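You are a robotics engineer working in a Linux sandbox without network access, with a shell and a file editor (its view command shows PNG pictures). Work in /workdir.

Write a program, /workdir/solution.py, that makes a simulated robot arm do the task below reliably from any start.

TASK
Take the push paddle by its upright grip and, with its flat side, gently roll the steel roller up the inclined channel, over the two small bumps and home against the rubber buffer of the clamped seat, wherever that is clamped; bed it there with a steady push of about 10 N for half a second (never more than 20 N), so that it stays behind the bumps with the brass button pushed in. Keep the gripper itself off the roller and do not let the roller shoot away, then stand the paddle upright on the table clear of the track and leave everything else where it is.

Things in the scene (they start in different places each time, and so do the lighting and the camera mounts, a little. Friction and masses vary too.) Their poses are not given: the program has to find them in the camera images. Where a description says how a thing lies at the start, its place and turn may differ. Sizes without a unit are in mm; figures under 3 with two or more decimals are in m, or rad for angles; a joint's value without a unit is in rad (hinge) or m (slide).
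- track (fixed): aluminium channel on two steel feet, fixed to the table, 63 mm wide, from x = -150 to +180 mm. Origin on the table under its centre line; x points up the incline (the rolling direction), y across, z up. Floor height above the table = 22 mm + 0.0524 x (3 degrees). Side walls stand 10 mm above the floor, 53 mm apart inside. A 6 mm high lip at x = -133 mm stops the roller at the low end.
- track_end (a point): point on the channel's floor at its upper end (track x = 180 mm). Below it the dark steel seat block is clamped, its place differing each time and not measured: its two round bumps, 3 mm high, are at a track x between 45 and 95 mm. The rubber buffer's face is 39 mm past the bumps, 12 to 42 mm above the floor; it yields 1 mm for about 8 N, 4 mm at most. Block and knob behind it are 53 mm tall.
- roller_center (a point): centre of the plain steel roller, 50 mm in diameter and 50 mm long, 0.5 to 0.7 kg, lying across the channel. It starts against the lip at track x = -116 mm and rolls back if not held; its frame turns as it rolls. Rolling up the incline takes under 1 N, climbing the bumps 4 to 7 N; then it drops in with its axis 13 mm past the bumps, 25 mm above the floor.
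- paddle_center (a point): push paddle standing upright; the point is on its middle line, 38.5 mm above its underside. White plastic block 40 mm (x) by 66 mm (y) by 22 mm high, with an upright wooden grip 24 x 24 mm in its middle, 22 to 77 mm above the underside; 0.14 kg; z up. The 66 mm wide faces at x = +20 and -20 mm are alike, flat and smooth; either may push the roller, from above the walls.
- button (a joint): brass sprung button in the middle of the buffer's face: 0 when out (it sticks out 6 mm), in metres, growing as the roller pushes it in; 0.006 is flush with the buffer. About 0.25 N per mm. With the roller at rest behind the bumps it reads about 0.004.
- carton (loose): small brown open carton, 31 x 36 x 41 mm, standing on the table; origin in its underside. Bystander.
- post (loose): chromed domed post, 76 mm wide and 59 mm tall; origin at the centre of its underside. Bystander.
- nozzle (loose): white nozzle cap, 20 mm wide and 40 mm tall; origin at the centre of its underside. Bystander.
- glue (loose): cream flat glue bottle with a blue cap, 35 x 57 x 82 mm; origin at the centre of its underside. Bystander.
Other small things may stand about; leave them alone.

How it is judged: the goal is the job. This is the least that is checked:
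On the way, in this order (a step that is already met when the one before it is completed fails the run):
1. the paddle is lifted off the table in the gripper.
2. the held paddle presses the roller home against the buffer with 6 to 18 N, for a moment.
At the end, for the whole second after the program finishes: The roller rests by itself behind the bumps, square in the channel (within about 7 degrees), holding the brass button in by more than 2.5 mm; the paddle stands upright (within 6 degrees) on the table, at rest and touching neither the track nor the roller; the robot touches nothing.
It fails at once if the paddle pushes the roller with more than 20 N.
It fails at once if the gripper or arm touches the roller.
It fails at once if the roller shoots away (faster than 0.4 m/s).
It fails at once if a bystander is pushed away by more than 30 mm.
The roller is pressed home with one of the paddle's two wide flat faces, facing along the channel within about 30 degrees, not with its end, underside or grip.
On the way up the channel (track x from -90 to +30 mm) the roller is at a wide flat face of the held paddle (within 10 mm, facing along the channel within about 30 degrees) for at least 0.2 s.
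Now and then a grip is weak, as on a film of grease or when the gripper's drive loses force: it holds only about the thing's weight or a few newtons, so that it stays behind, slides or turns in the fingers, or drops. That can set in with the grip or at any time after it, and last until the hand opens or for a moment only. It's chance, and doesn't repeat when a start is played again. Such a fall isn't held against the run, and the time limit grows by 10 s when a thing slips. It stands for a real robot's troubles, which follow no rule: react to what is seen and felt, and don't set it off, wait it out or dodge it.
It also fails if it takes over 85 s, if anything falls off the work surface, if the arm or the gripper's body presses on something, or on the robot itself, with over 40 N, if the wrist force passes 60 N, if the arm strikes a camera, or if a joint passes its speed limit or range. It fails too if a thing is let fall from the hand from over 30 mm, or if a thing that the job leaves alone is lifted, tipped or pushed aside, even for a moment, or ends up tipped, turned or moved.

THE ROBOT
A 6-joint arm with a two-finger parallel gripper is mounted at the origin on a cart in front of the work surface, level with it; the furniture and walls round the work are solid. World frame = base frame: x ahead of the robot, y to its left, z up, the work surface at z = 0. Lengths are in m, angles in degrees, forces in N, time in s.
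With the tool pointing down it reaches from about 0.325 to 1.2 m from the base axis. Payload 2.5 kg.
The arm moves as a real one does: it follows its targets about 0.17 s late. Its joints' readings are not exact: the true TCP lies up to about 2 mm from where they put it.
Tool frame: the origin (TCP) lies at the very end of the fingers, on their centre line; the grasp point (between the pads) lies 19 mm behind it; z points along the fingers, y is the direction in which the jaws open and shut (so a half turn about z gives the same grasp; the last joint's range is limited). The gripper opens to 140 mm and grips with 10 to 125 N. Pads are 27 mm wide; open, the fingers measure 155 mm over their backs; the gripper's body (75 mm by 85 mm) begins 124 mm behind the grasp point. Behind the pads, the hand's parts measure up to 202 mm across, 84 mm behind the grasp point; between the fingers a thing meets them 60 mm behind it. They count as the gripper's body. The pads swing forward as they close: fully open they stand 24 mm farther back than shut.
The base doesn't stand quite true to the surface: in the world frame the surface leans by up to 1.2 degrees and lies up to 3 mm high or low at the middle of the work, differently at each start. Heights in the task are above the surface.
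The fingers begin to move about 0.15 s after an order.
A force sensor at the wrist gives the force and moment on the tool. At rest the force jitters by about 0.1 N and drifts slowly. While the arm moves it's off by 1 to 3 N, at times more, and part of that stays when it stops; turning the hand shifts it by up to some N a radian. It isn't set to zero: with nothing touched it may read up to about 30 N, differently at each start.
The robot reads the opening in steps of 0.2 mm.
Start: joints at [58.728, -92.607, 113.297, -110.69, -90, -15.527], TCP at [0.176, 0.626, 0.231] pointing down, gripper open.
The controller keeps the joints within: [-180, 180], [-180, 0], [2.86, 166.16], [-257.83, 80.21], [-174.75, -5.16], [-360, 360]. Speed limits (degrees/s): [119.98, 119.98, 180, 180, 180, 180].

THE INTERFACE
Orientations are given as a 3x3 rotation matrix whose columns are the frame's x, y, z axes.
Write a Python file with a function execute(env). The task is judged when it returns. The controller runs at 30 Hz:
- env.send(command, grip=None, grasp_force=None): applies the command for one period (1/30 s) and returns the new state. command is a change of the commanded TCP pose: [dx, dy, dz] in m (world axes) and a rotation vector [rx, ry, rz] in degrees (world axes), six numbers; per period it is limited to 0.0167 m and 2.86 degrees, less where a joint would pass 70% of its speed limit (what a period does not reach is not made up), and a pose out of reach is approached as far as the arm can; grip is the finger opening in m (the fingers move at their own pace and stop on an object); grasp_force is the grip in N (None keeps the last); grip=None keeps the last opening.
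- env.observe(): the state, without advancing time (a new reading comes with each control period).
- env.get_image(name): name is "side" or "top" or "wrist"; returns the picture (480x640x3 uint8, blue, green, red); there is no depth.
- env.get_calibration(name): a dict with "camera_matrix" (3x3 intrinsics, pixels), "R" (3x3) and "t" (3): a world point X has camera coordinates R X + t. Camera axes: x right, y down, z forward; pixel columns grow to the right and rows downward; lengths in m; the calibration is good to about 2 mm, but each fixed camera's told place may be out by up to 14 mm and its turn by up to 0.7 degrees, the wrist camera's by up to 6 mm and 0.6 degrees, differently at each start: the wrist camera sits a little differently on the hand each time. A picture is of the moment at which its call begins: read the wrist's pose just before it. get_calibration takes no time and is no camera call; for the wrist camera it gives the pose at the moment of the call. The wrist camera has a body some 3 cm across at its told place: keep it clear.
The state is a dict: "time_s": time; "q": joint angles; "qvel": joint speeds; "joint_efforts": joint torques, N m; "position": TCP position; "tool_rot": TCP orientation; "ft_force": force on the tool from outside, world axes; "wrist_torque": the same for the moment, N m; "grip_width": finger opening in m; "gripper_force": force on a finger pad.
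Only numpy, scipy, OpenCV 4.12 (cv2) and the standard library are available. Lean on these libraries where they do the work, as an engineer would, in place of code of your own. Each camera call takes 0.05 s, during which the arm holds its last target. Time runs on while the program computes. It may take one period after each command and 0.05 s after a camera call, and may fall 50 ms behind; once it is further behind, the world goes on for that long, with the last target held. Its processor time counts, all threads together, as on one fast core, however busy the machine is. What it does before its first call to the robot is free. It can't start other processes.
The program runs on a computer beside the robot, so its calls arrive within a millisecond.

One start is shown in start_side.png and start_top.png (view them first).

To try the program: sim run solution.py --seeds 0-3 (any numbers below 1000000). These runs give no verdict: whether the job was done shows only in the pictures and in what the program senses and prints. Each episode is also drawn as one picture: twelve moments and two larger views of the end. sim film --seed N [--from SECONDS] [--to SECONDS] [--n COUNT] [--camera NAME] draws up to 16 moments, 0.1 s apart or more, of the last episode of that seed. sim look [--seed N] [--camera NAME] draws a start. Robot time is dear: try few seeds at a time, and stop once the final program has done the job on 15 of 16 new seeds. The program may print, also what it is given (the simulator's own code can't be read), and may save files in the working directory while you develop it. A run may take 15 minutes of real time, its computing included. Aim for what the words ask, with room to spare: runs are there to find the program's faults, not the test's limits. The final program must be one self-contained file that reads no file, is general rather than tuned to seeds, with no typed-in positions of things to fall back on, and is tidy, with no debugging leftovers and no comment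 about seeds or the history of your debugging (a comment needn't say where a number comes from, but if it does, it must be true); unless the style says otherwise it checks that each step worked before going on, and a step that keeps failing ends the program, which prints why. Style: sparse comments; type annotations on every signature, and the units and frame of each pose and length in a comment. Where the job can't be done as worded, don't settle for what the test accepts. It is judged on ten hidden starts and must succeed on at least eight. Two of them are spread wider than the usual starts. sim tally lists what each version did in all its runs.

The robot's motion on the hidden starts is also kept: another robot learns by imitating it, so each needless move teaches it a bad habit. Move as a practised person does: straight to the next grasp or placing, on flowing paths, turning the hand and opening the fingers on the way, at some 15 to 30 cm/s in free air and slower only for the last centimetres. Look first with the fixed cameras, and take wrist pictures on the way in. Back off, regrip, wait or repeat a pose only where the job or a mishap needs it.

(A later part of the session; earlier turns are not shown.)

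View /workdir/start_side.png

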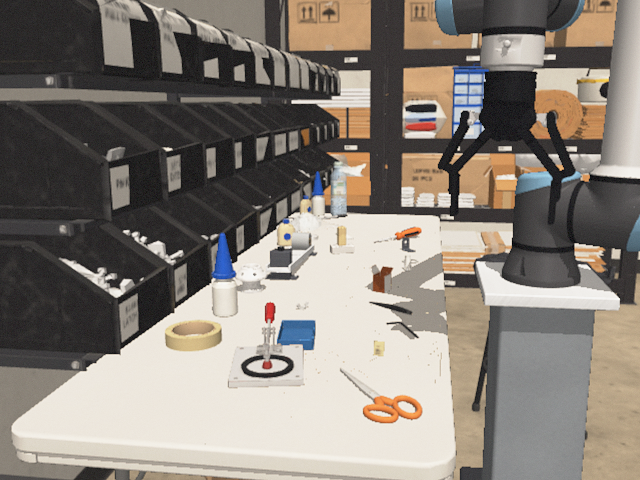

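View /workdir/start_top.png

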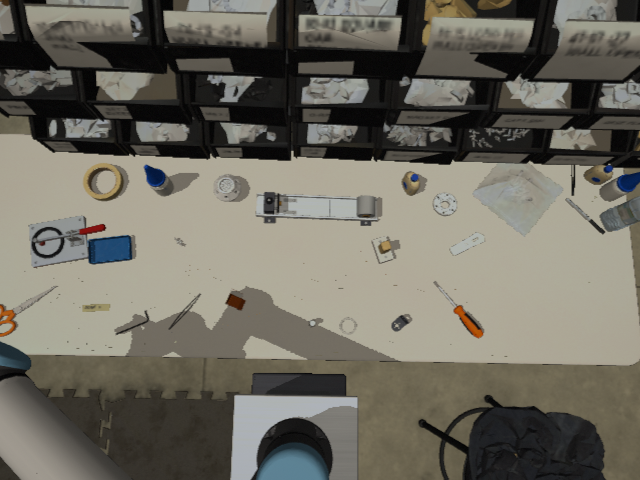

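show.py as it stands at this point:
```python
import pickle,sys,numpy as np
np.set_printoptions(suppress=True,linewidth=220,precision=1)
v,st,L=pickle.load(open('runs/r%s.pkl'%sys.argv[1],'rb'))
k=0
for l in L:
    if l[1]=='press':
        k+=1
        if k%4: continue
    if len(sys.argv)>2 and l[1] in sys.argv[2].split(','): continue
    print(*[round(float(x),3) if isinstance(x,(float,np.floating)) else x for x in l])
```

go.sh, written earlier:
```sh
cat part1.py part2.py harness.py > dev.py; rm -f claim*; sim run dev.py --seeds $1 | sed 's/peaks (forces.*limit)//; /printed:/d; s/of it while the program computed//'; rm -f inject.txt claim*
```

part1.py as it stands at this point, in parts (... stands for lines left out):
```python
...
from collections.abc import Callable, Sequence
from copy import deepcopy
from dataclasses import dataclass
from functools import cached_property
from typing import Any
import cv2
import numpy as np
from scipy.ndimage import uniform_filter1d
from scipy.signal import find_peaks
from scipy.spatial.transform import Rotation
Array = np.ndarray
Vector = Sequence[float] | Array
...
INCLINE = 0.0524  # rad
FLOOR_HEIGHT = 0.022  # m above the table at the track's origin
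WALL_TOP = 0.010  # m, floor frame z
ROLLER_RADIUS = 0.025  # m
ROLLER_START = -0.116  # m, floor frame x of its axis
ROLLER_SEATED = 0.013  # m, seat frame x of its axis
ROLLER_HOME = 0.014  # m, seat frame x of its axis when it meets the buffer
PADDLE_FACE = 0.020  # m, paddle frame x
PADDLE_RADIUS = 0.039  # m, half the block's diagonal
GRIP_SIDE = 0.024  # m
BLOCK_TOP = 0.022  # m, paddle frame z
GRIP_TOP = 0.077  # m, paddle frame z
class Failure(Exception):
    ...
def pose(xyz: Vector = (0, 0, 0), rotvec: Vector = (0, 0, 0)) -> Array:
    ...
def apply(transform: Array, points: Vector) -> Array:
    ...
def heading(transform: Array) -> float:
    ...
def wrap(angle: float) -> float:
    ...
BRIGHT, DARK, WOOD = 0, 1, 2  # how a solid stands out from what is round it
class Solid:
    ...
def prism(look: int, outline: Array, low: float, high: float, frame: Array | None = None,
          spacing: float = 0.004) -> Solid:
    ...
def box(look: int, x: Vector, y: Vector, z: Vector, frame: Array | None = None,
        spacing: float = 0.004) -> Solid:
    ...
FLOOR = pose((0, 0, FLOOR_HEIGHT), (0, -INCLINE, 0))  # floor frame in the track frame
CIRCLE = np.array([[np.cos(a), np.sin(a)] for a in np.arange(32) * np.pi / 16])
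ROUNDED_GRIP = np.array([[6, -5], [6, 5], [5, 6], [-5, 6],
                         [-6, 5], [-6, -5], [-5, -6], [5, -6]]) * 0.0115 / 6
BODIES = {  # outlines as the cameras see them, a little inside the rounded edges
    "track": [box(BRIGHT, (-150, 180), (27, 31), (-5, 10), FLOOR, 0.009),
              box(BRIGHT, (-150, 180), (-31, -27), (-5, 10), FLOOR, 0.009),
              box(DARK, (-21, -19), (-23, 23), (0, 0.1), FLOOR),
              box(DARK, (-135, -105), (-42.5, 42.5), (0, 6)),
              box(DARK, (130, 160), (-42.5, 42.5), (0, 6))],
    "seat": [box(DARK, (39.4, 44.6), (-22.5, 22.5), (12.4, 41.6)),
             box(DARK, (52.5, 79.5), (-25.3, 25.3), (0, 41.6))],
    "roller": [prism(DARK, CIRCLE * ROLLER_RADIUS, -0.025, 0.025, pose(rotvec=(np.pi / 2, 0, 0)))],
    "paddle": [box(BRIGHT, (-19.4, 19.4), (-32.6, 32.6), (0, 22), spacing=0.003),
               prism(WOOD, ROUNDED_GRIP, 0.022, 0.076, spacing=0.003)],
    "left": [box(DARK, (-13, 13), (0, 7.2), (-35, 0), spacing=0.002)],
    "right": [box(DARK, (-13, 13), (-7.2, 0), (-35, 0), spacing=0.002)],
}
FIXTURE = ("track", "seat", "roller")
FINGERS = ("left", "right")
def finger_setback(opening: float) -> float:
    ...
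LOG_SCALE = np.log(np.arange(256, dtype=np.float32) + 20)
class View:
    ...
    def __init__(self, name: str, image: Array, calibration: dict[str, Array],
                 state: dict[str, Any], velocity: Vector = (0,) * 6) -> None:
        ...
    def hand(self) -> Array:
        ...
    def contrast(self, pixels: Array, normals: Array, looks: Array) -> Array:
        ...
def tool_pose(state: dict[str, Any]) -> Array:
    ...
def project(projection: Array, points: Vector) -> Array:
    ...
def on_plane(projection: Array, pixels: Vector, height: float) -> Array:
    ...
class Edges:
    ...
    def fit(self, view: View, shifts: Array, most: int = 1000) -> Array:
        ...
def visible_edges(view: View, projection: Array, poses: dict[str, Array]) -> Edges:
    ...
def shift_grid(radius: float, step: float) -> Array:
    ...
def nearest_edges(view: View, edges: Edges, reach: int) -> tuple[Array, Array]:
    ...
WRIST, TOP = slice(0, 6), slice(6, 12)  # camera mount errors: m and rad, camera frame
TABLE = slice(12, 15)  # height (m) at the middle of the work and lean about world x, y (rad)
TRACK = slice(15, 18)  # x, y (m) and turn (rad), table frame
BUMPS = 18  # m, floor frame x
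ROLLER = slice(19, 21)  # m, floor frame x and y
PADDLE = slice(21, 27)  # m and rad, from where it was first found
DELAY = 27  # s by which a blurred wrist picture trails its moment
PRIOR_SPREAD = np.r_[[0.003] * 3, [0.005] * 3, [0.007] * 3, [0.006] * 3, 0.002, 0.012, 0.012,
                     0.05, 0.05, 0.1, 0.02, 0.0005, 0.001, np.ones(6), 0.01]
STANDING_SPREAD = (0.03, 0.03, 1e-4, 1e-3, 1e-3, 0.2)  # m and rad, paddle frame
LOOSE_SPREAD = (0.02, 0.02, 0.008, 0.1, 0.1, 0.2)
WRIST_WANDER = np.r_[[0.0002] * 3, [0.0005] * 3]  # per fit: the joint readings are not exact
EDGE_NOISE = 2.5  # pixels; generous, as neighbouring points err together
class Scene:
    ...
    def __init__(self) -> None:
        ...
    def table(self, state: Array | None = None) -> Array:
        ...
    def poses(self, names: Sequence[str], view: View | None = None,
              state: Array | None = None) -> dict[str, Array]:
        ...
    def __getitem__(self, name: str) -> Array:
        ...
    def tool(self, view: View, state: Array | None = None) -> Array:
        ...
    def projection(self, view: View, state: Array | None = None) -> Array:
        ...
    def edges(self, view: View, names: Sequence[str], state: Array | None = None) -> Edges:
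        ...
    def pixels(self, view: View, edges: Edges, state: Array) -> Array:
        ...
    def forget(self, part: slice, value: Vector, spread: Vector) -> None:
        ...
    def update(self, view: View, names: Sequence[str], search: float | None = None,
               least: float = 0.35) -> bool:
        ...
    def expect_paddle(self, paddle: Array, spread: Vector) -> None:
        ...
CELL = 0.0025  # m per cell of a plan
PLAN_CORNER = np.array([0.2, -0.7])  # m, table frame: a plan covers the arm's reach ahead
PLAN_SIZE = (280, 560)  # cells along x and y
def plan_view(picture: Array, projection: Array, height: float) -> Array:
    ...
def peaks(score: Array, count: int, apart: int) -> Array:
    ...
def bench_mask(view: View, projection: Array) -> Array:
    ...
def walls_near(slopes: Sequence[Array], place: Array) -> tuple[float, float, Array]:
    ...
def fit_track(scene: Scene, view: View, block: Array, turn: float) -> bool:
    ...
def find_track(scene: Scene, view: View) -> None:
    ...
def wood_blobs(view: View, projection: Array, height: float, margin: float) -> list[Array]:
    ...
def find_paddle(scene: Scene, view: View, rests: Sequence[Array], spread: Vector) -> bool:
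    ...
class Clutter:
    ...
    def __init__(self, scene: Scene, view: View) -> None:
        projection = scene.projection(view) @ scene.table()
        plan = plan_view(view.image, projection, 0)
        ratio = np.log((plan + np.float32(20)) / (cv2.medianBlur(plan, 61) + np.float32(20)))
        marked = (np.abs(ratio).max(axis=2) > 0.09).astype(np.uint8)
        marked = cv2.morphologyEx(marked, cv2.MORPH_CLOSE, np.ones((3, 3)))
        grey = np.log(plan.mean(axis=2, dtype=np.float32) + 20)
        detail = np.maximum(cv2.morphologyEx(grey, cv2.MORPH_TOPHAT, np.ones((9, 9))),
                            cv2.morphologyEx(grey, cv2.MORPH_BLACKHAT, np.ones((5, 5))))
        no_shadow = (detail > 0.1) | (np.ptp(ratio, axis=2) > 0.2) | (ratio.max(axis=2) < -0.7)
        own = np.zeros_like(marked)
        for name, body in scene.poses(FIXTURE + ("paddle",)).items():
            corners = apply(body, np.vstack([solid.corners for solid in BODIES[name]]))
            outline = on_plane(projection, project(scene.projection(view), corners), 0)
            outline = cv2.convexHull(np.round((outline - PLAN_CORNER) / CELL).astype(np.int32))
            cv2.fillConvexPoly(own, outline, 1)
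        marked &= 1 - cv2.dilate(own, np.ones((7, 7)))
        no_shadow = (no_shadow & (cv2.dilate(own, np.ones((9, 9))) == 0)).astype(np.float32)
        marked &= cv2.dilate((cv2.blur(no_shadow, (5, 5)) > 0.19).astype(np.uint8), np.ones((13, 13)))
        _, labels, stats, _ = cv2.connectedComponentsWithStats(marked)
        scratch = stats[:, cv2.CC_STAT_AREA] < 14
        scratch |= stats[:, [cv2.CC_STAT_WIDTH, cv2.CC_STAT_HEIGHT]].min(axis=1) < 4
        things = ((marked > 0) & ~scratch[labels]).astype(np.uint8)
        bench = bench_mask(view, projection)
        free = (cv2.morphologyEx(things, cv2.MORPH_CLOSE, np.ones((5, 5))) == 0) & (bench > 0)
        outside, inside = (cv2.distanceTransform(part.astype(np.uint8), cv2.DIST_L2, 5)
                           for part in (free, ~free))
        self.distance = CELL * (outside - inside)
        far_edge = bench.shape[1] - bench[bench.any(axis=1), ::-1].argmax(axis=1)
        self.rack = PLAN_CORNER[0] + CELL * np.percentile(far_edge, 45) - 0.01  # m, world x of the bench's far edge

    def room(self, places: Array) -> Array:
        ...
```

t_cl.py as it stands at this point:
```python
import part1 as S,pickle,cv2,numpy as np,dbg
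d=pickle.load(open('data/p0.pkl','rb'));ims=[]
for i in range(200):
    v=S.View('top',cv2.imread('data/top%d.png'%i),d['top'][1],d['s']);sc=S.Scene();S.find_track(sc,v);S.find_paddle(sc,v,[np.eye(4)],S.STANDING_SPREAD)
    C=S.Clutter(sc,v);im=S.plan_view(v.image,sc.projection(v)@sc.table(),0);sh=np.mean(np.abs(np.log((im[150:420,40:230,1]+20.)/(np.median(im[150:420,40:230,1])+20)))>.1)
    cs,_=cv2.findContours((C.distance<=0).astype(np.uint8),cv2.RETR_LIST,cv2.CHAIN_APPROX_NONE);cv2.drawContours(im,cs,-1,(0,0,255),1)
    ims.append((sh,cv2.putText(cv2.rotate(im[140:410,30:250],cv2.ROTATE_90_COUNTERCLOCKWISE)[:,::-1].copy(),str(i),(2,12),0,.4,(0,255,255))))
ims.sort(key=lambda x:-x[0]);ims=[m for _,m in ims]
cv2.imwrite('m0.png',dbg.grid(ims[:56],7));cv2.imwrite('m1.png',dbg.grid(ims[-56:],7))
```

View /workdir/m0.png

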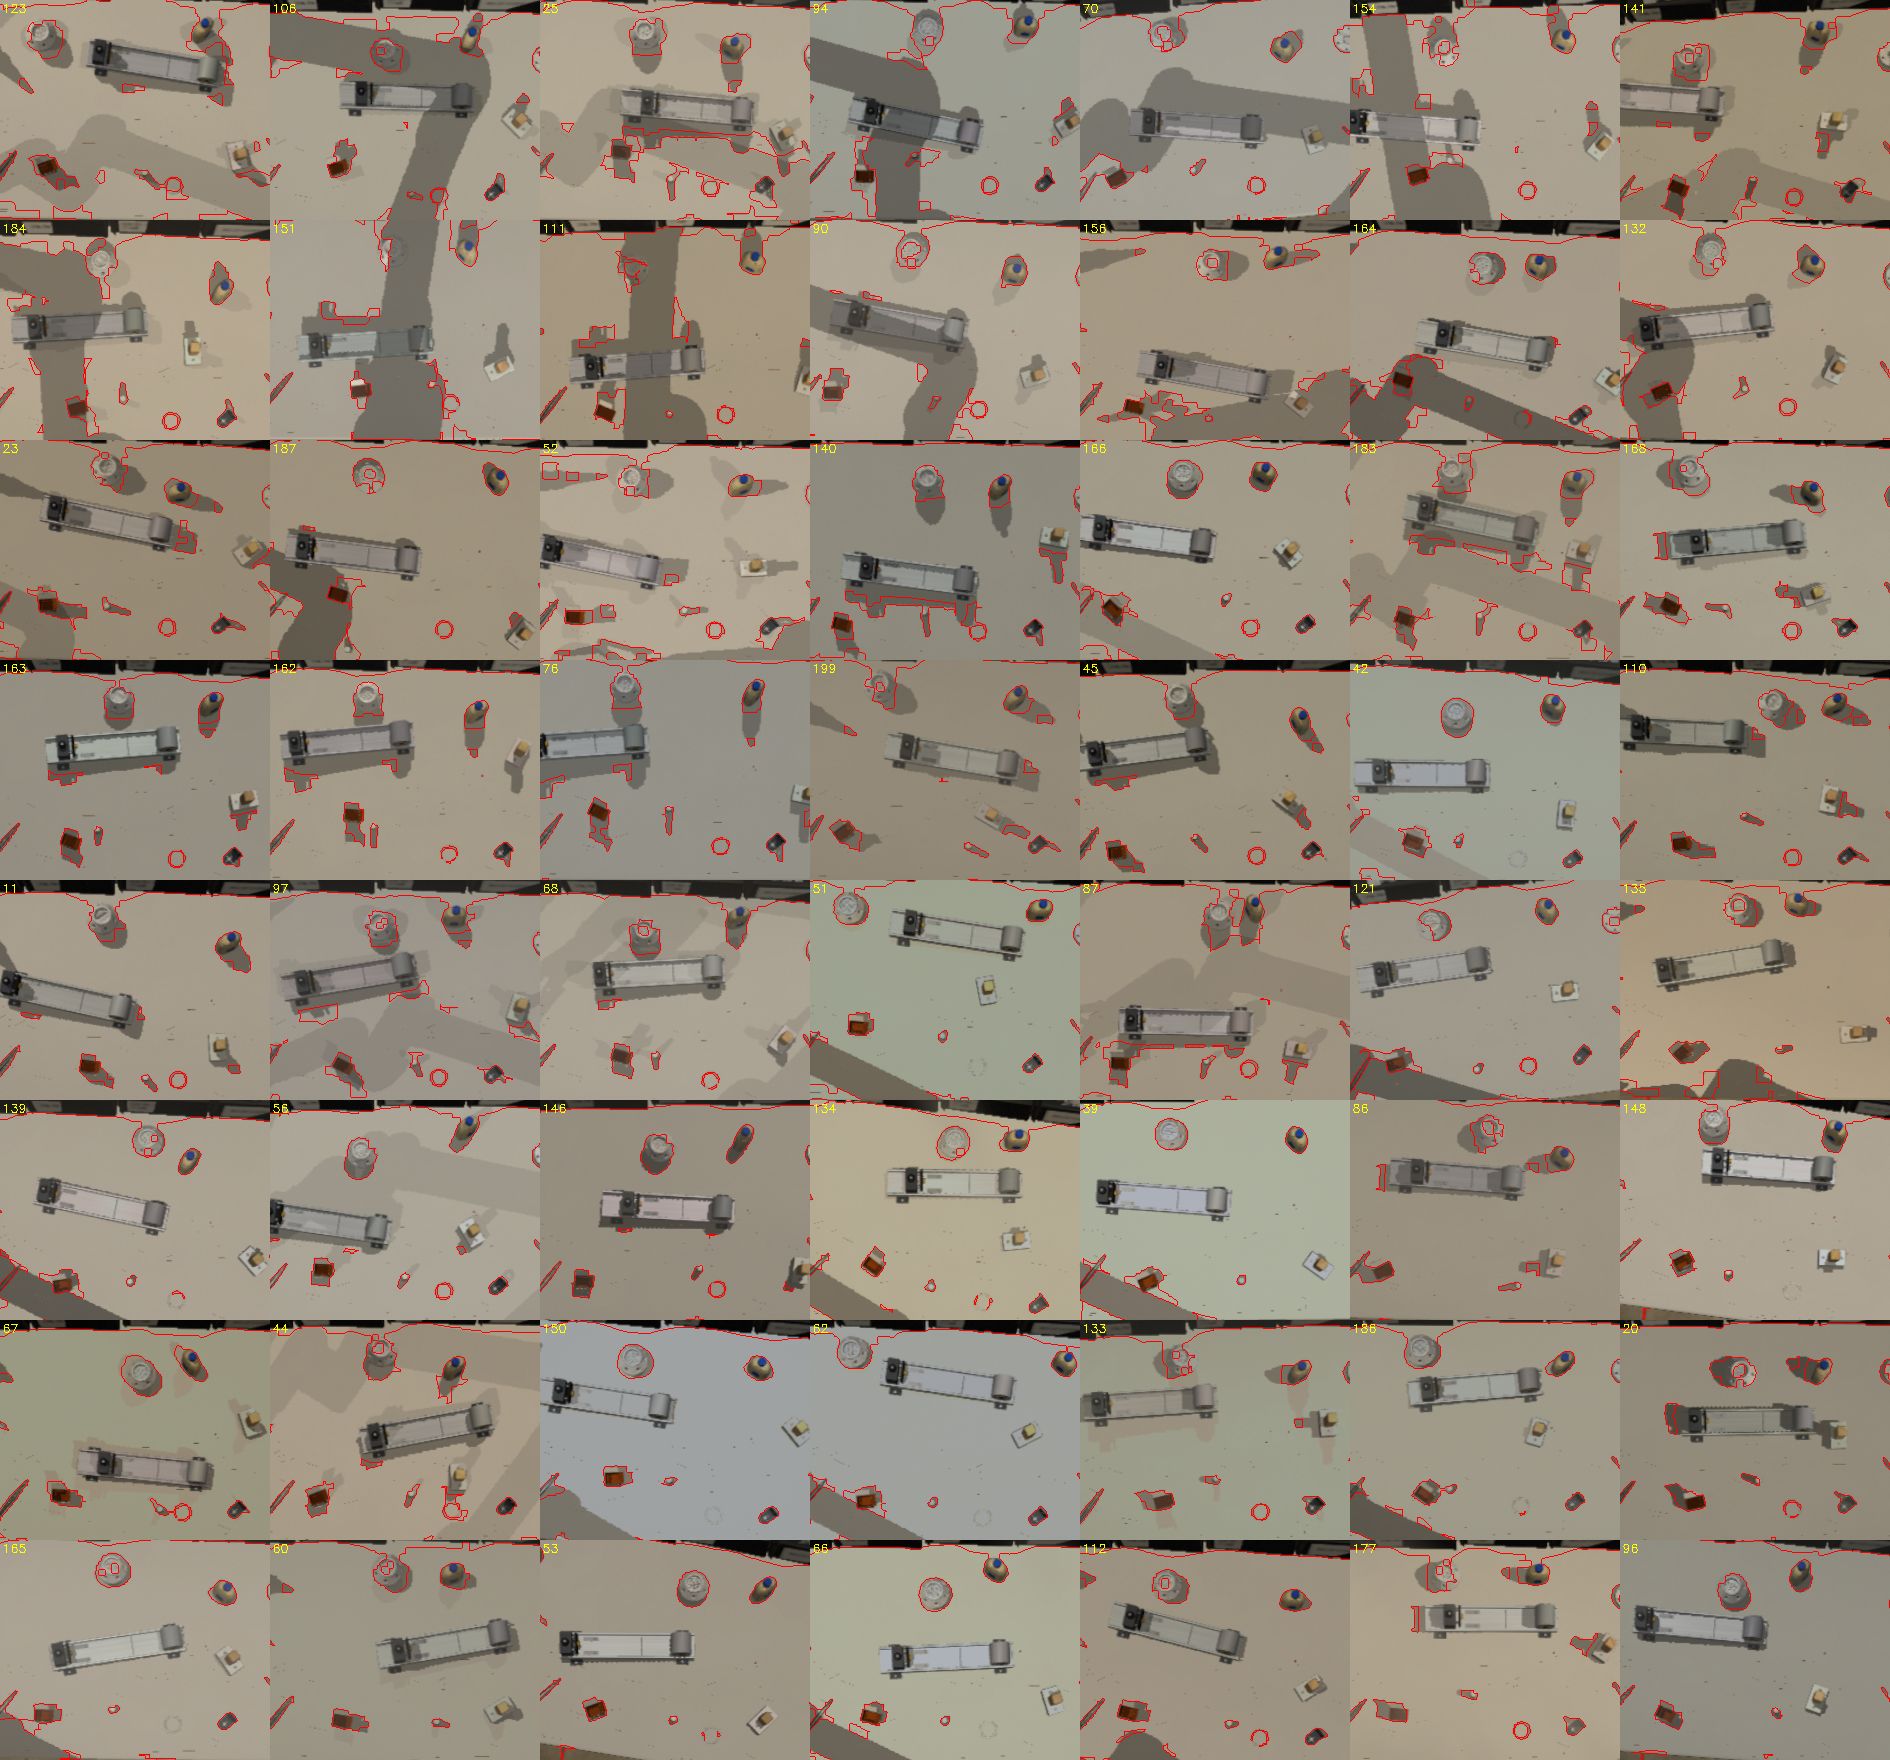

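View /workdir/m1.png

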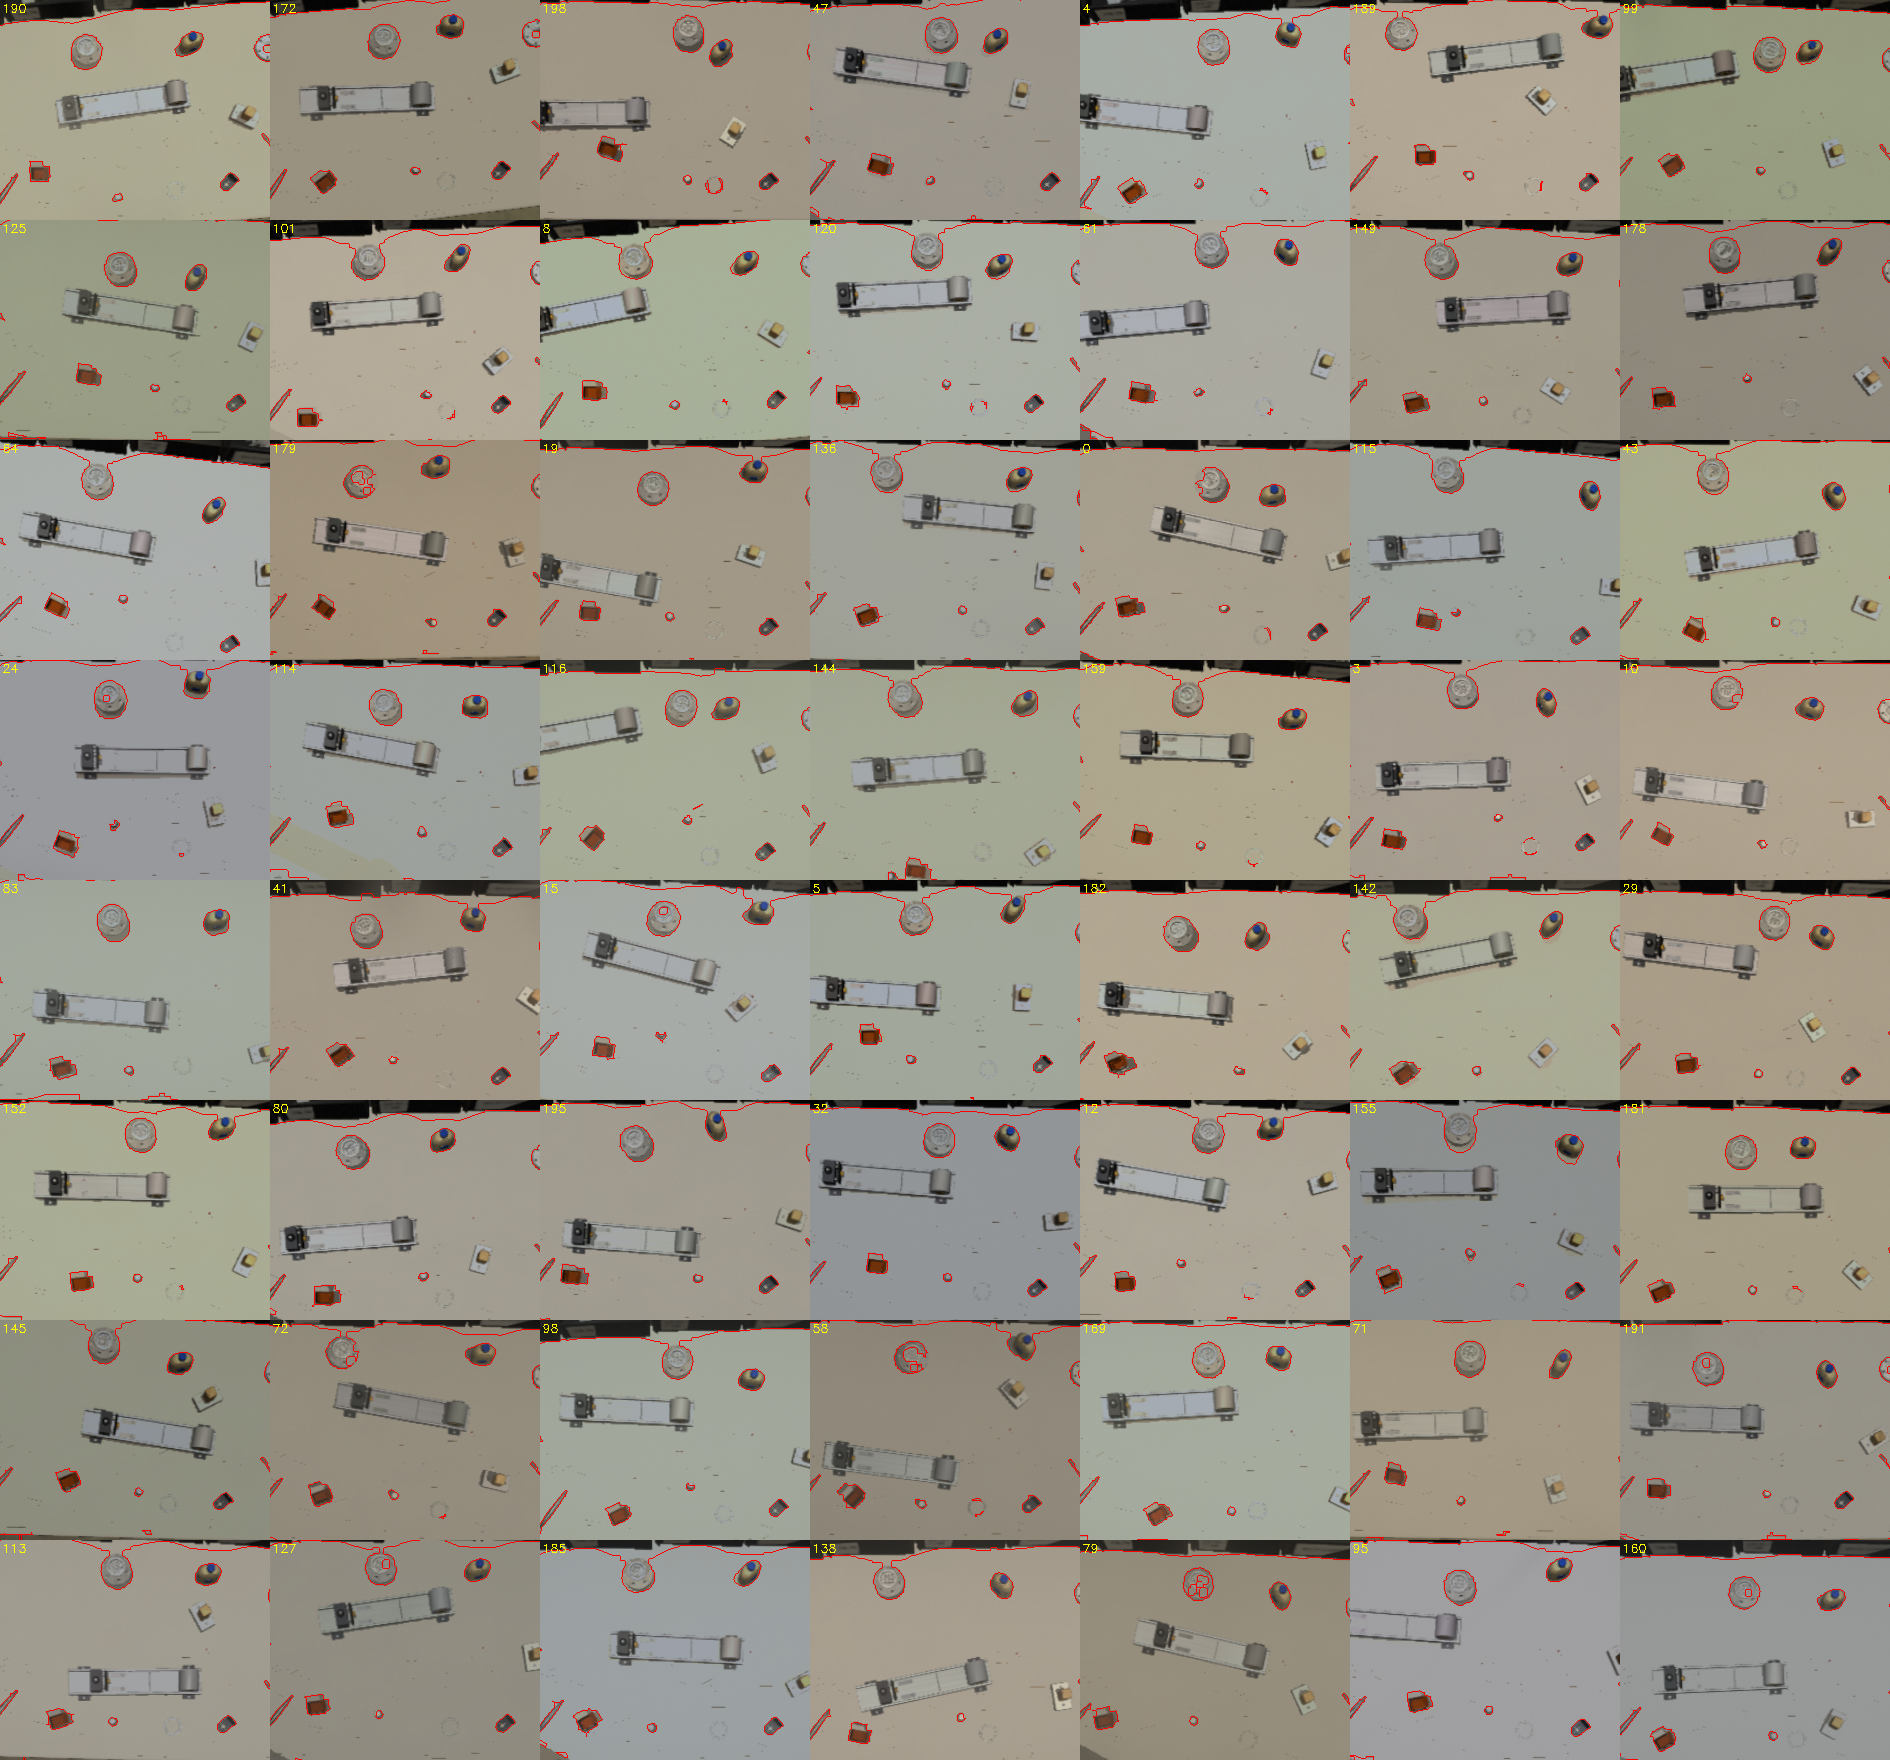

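```bash
cd /workdir; sed -i 's/max(axis=2) > 0.09)/max(axis=2) > 0.075)/; s/(detail > 0.1)/(detail > 0.09)/' part1.py; sed -i "s/cv2.imwrite('m0.png',dbg.grid(ims\[:56\],7));cv2.imwrite('m1.png',dbg.grid(ims\[-56:\],7))/cv2.imwrite('m0.png',dbg.grid([m[110:,40:230] for m in ims[56:144]+ims[11:13]],10))/" t_cl.py; python3 t_cl.py
cat > inject.txt <<'E'
('held',1.25,0.5,False)
('held',1.25,0.5,False)
('held',1.4,0.5,False)
E
bash go.sh 84,50,99 | grep -v drawn;  for i in 33 34 35; do echo == $i; python3 show.py $i press,update,change,way | paste -sd'|' ; done; sim tally | tail -2
```

View /workdir/m0.png

```text
seed 84: ran (50.85 s, 2.48 s )
  : {'wrist_N': 52.25, 'joint_speed': 0.63}
    inject ('held', 1.25, 0.5, False)
    At 6.8 s the grip gave way; taking hold afresh.
    The paddle has toppled; standing it up.
    At 20.6 s the hand met something on the way to the paddle; taking hold afresh.
    At 23.5 s the hand met something on the way to the paddle; taking hold afresh.
    At 26.3 s the hand met something on the way to the paddle; taking hold afresh.
    At 29.3 s the hand met something on the way to the paddle; taking hold afresh.
    At 32.2 s the hand met something on the way to the paddle; taking hold afresh.
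    At 35.3 s the hand met something on the way to the paddle; taking hold afresh.
    At 38.2 s the hand met something on the way to the paddle; taking hold afresh.
    At 41.2 s the hand met something on the way to the paddle; taking hold afresh.
    At 44.4 s the hand met something on the way to the paddle; taking hold afresh.
    At 47.6 s the hand met something on the way to the paddle; taking hold afresh.
    Gave up: the job was not done in 12 attempts.
    run 35
seed 50: ran (21.86 s, 0.17 s )
  : {'wrist_N': 10.11, 'joint_speed': 0.43}
    inject ('held', 1.25, 0.5, False)
    At 6.0 s the grip gave way; taking hold afresh.
    Bedded the roller with 10.1 N, +1.5 mm from where the buffer was seen.
    The roller is seated and the paddle stands clear of the track.
    run 34
seed 99: stopped at 14.24 s: the force at the wrist passed 60 N (14.24 s, 1.11 s )
  : {'wrist_N': 62.93, 'joint_speed': 0.4}
    Traceback (most recent call last):
      File "/workdir/dev.py", line 1433, in execute
        try: _ex(r)
             ~~~^^^
      File "/workdir/dev.py", line 1398, in execute
        Job(env).run()
        ~~~~~~~~~~~~^^
      File "/workdir/dev.py", line 1381, in run
        self.stand_up()
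        ~~~~~~~~~~~~~^^
      File "/workdir/dev.py", line 1314, in stand_up
        arm.set_fingers(APPROACH_OPENING)
        ~~~~~~~~~~~~~~~^^^^^^^^^^^^^^^^^^
      File "/workdir/dev.py", line 721, in set_fingers
        self.hold(0.2)
        ~~~~~~~~~^^^^^
      File "/workdir/dev.py", line 710, in hold
        self.step(self.target)
        ~~~~~~~~~^^^^^^^^^^^^^
      File "/workdir/dev.py", line 701, in step
        self.state = self.env.send(command, grip=self.opening, grasp_force=GRIP_FORCE)
                     ~~~~~~~~~~~~~^^^^^^^^^^^^^^^^^^^^^^^^^^^^^^^^^^^^^^^^^^^^^^^^^^^^
      File "/workdir/dev.py", line 1422, in send
        r=s.e.send(c,grip=grip,grasp_force=grasp_force);s.states.append((r,c,grip));return s.f(r)
    Over: ended
    inject ('held', 1.4, 0.5, False)
    At 7.1 s the grip gave way; taking hold afresh.
    The paddle has toppled; standing it up.
    run 33
    Exception ignored in: <_io.TextIOWrapper mode='rw' encoding='UTF-8'>
    Traceback (most recent call last):
    BrokenPipeError: [Errno 32] Broken pipe
3 run
== 33
5.492 held [ 0.1  0.2 43.2] [ 1.7 -2.3] 4.366 31.546 23.129|5.492 carry -0.004 0.094 0.0|6.892 INJECT ('held', 1.4, 0.5, False)|7.475 slipped 34.0 [ 533.3 -132.6   95. ] -0.21 0.0 0.025|8.242 settled False 0.166 [0. 0. 0. 0. 0. 0.]|9.483 search False 0.525 [  21.2 -143.2  989.5  534.7  -49.8   23.3]|11.008 search True 0.714 [ 407.5 -872.8 -268.8  524.8   19.8   30.6]|11.008 right [ 0.5 -0.   0.   2.   0.7  0.3] [ 0.5  0.   0.1  2.  -0.7 -0.3]
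== 34
5.842 held [-0.2  0.4 43.2] [ 2.1 -2. ] 4.098 31.821 23.129|5.842 carry -0.004 0.094 0.006|6.392 slipped 2.311 [ 473.9 -317.6    1.6] -0.38 9.339 0.024|6.658 touch False [ 474.  -317.7    0.9]|7.075 settled True 0.726 [ -0.2  -0.   -0.   -0.   -0.  -12.3]|7.108 INJECT ('held', 1.25, 0.5, False)|7.658 held [-0.1  0.3 43.2] [ 1.8 -2.2] 4.222 31.675 23.129|7.658 carry -0.004 0.094 0.006|17.175 seated 0.142 -0.716|17.175 place [560.5 132.8   0. ] 0.044|19.208 touch True [560.6 132.7  -0.3]|20.558 final 0.861 [-0.3  0.3 -0.3  5.2 -3.6 -4.9]
== 35
5.367 held [ 0.1 -0.2 43.2] [ 2.7 -1.5] 3.75 31.696 23.129|5.367 carry -0.004 0.094 0.018|6.617 INJECT ('held', 1.25, 0.5, False)|7.25 slipped 34.0 [ 627.8 -202.6   94.7] -0.247 0.0 0.025|8.65 settled False 0.063 [0. 0. 0. 0. 0. 0.]|9.367 search False 0.522 [  -2.2   -7.9 1000.   661.9 -139.8   -2.3]|10.617 search True 0.897 [-943.3 -103.8 -315.4  712.3 -134.1   48.5]|10.617 right [ 0.7 -0.1  0.   3.3  0.1 -1. ] [ 0.6 -0.2  0.1  3.3 -0.1  0.6]|18.117 search True 0.902 [  14.9  -11.5  999.8  693.9 -140.8   -5.3]|18.117 settled True 0.902 [-0.6 -0.2 -0.   0.   0.  -7.8]|22.367 search True 0.933 [  -5.6  -12.8  999.9  693.2 -141.8   -5.5]|22.367 settled True 0.929 [-0.3  0.6 -0.   0.  -0.   3.1]|25.15 search True 0.934 [  -4.4  -12.4  999.9  693.1 -141.5   -5. ]|25.15 settled True 0.934 [-0.3  0.4 -0.   0.  -0.   3.3]|28.133 search True 0.944 [  -2.   -11.4  999.9  693.  -141.6   -5. ]|28.133 settled True 0.944 [-0.1  0.4 -0.   0.  -0.  -0.1]|30.983 search True 0.933 [  -4.3  -12.1  999.9  693.  -141.4   -4.6]|30.983 settled True 0.931 [-0.2  0.3 -0.   0.  -0.   2.3]|34.083 search True 0.932 [  -1.    -9.2 1000.   692.8 -141.6   -4.7]|34.083 settled True 0.93 [-0.1  0.4 -0.  -0.  -0.  -0. ]|37.058 search True 0.939 [  -4.5   -7.  1000.   692.9 -141.6   -4.2]|37.058 settled True 0.939 [-0.2  0.4 -0.  -0.  -0.   1.9]|39.992 search True 0.948 [   0.1  -10.5  999.9  692.7 -141.6   -4.3]|39.992 settled True 0.945 [-0.   0.2 -0.   0.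  -0.  -0.2]|43.075 search True 0.998 [  -0.6  -10.8  999.9  692.8 -141.6   -4.2]|43.075 settled True 0.996 [-0.1  0.2 -0.   0.  -0.   0.4]|46.167 search True 0.998 [   1.8   -9.5 1000.   692.6 -141.8   -4.4]|46.167 settled True 0.996 [ 0.1  0.3 -0.   0.   0.  -0.5]|49.492 search True 0.924 [   0.1   -7.6 1000.   692.5 -142.    -4.1]|49.492 settled True 0.922 [-0.   0.3 -0.  -0.   0.  -1. ]
version 12, dev.py: 3 runs, on seeds 50,84,99; peak wrist force 63 N, highest fall 72 mm, largest shift of a thing to be left alone 35 mm
The program as it stands hasn't run.
```

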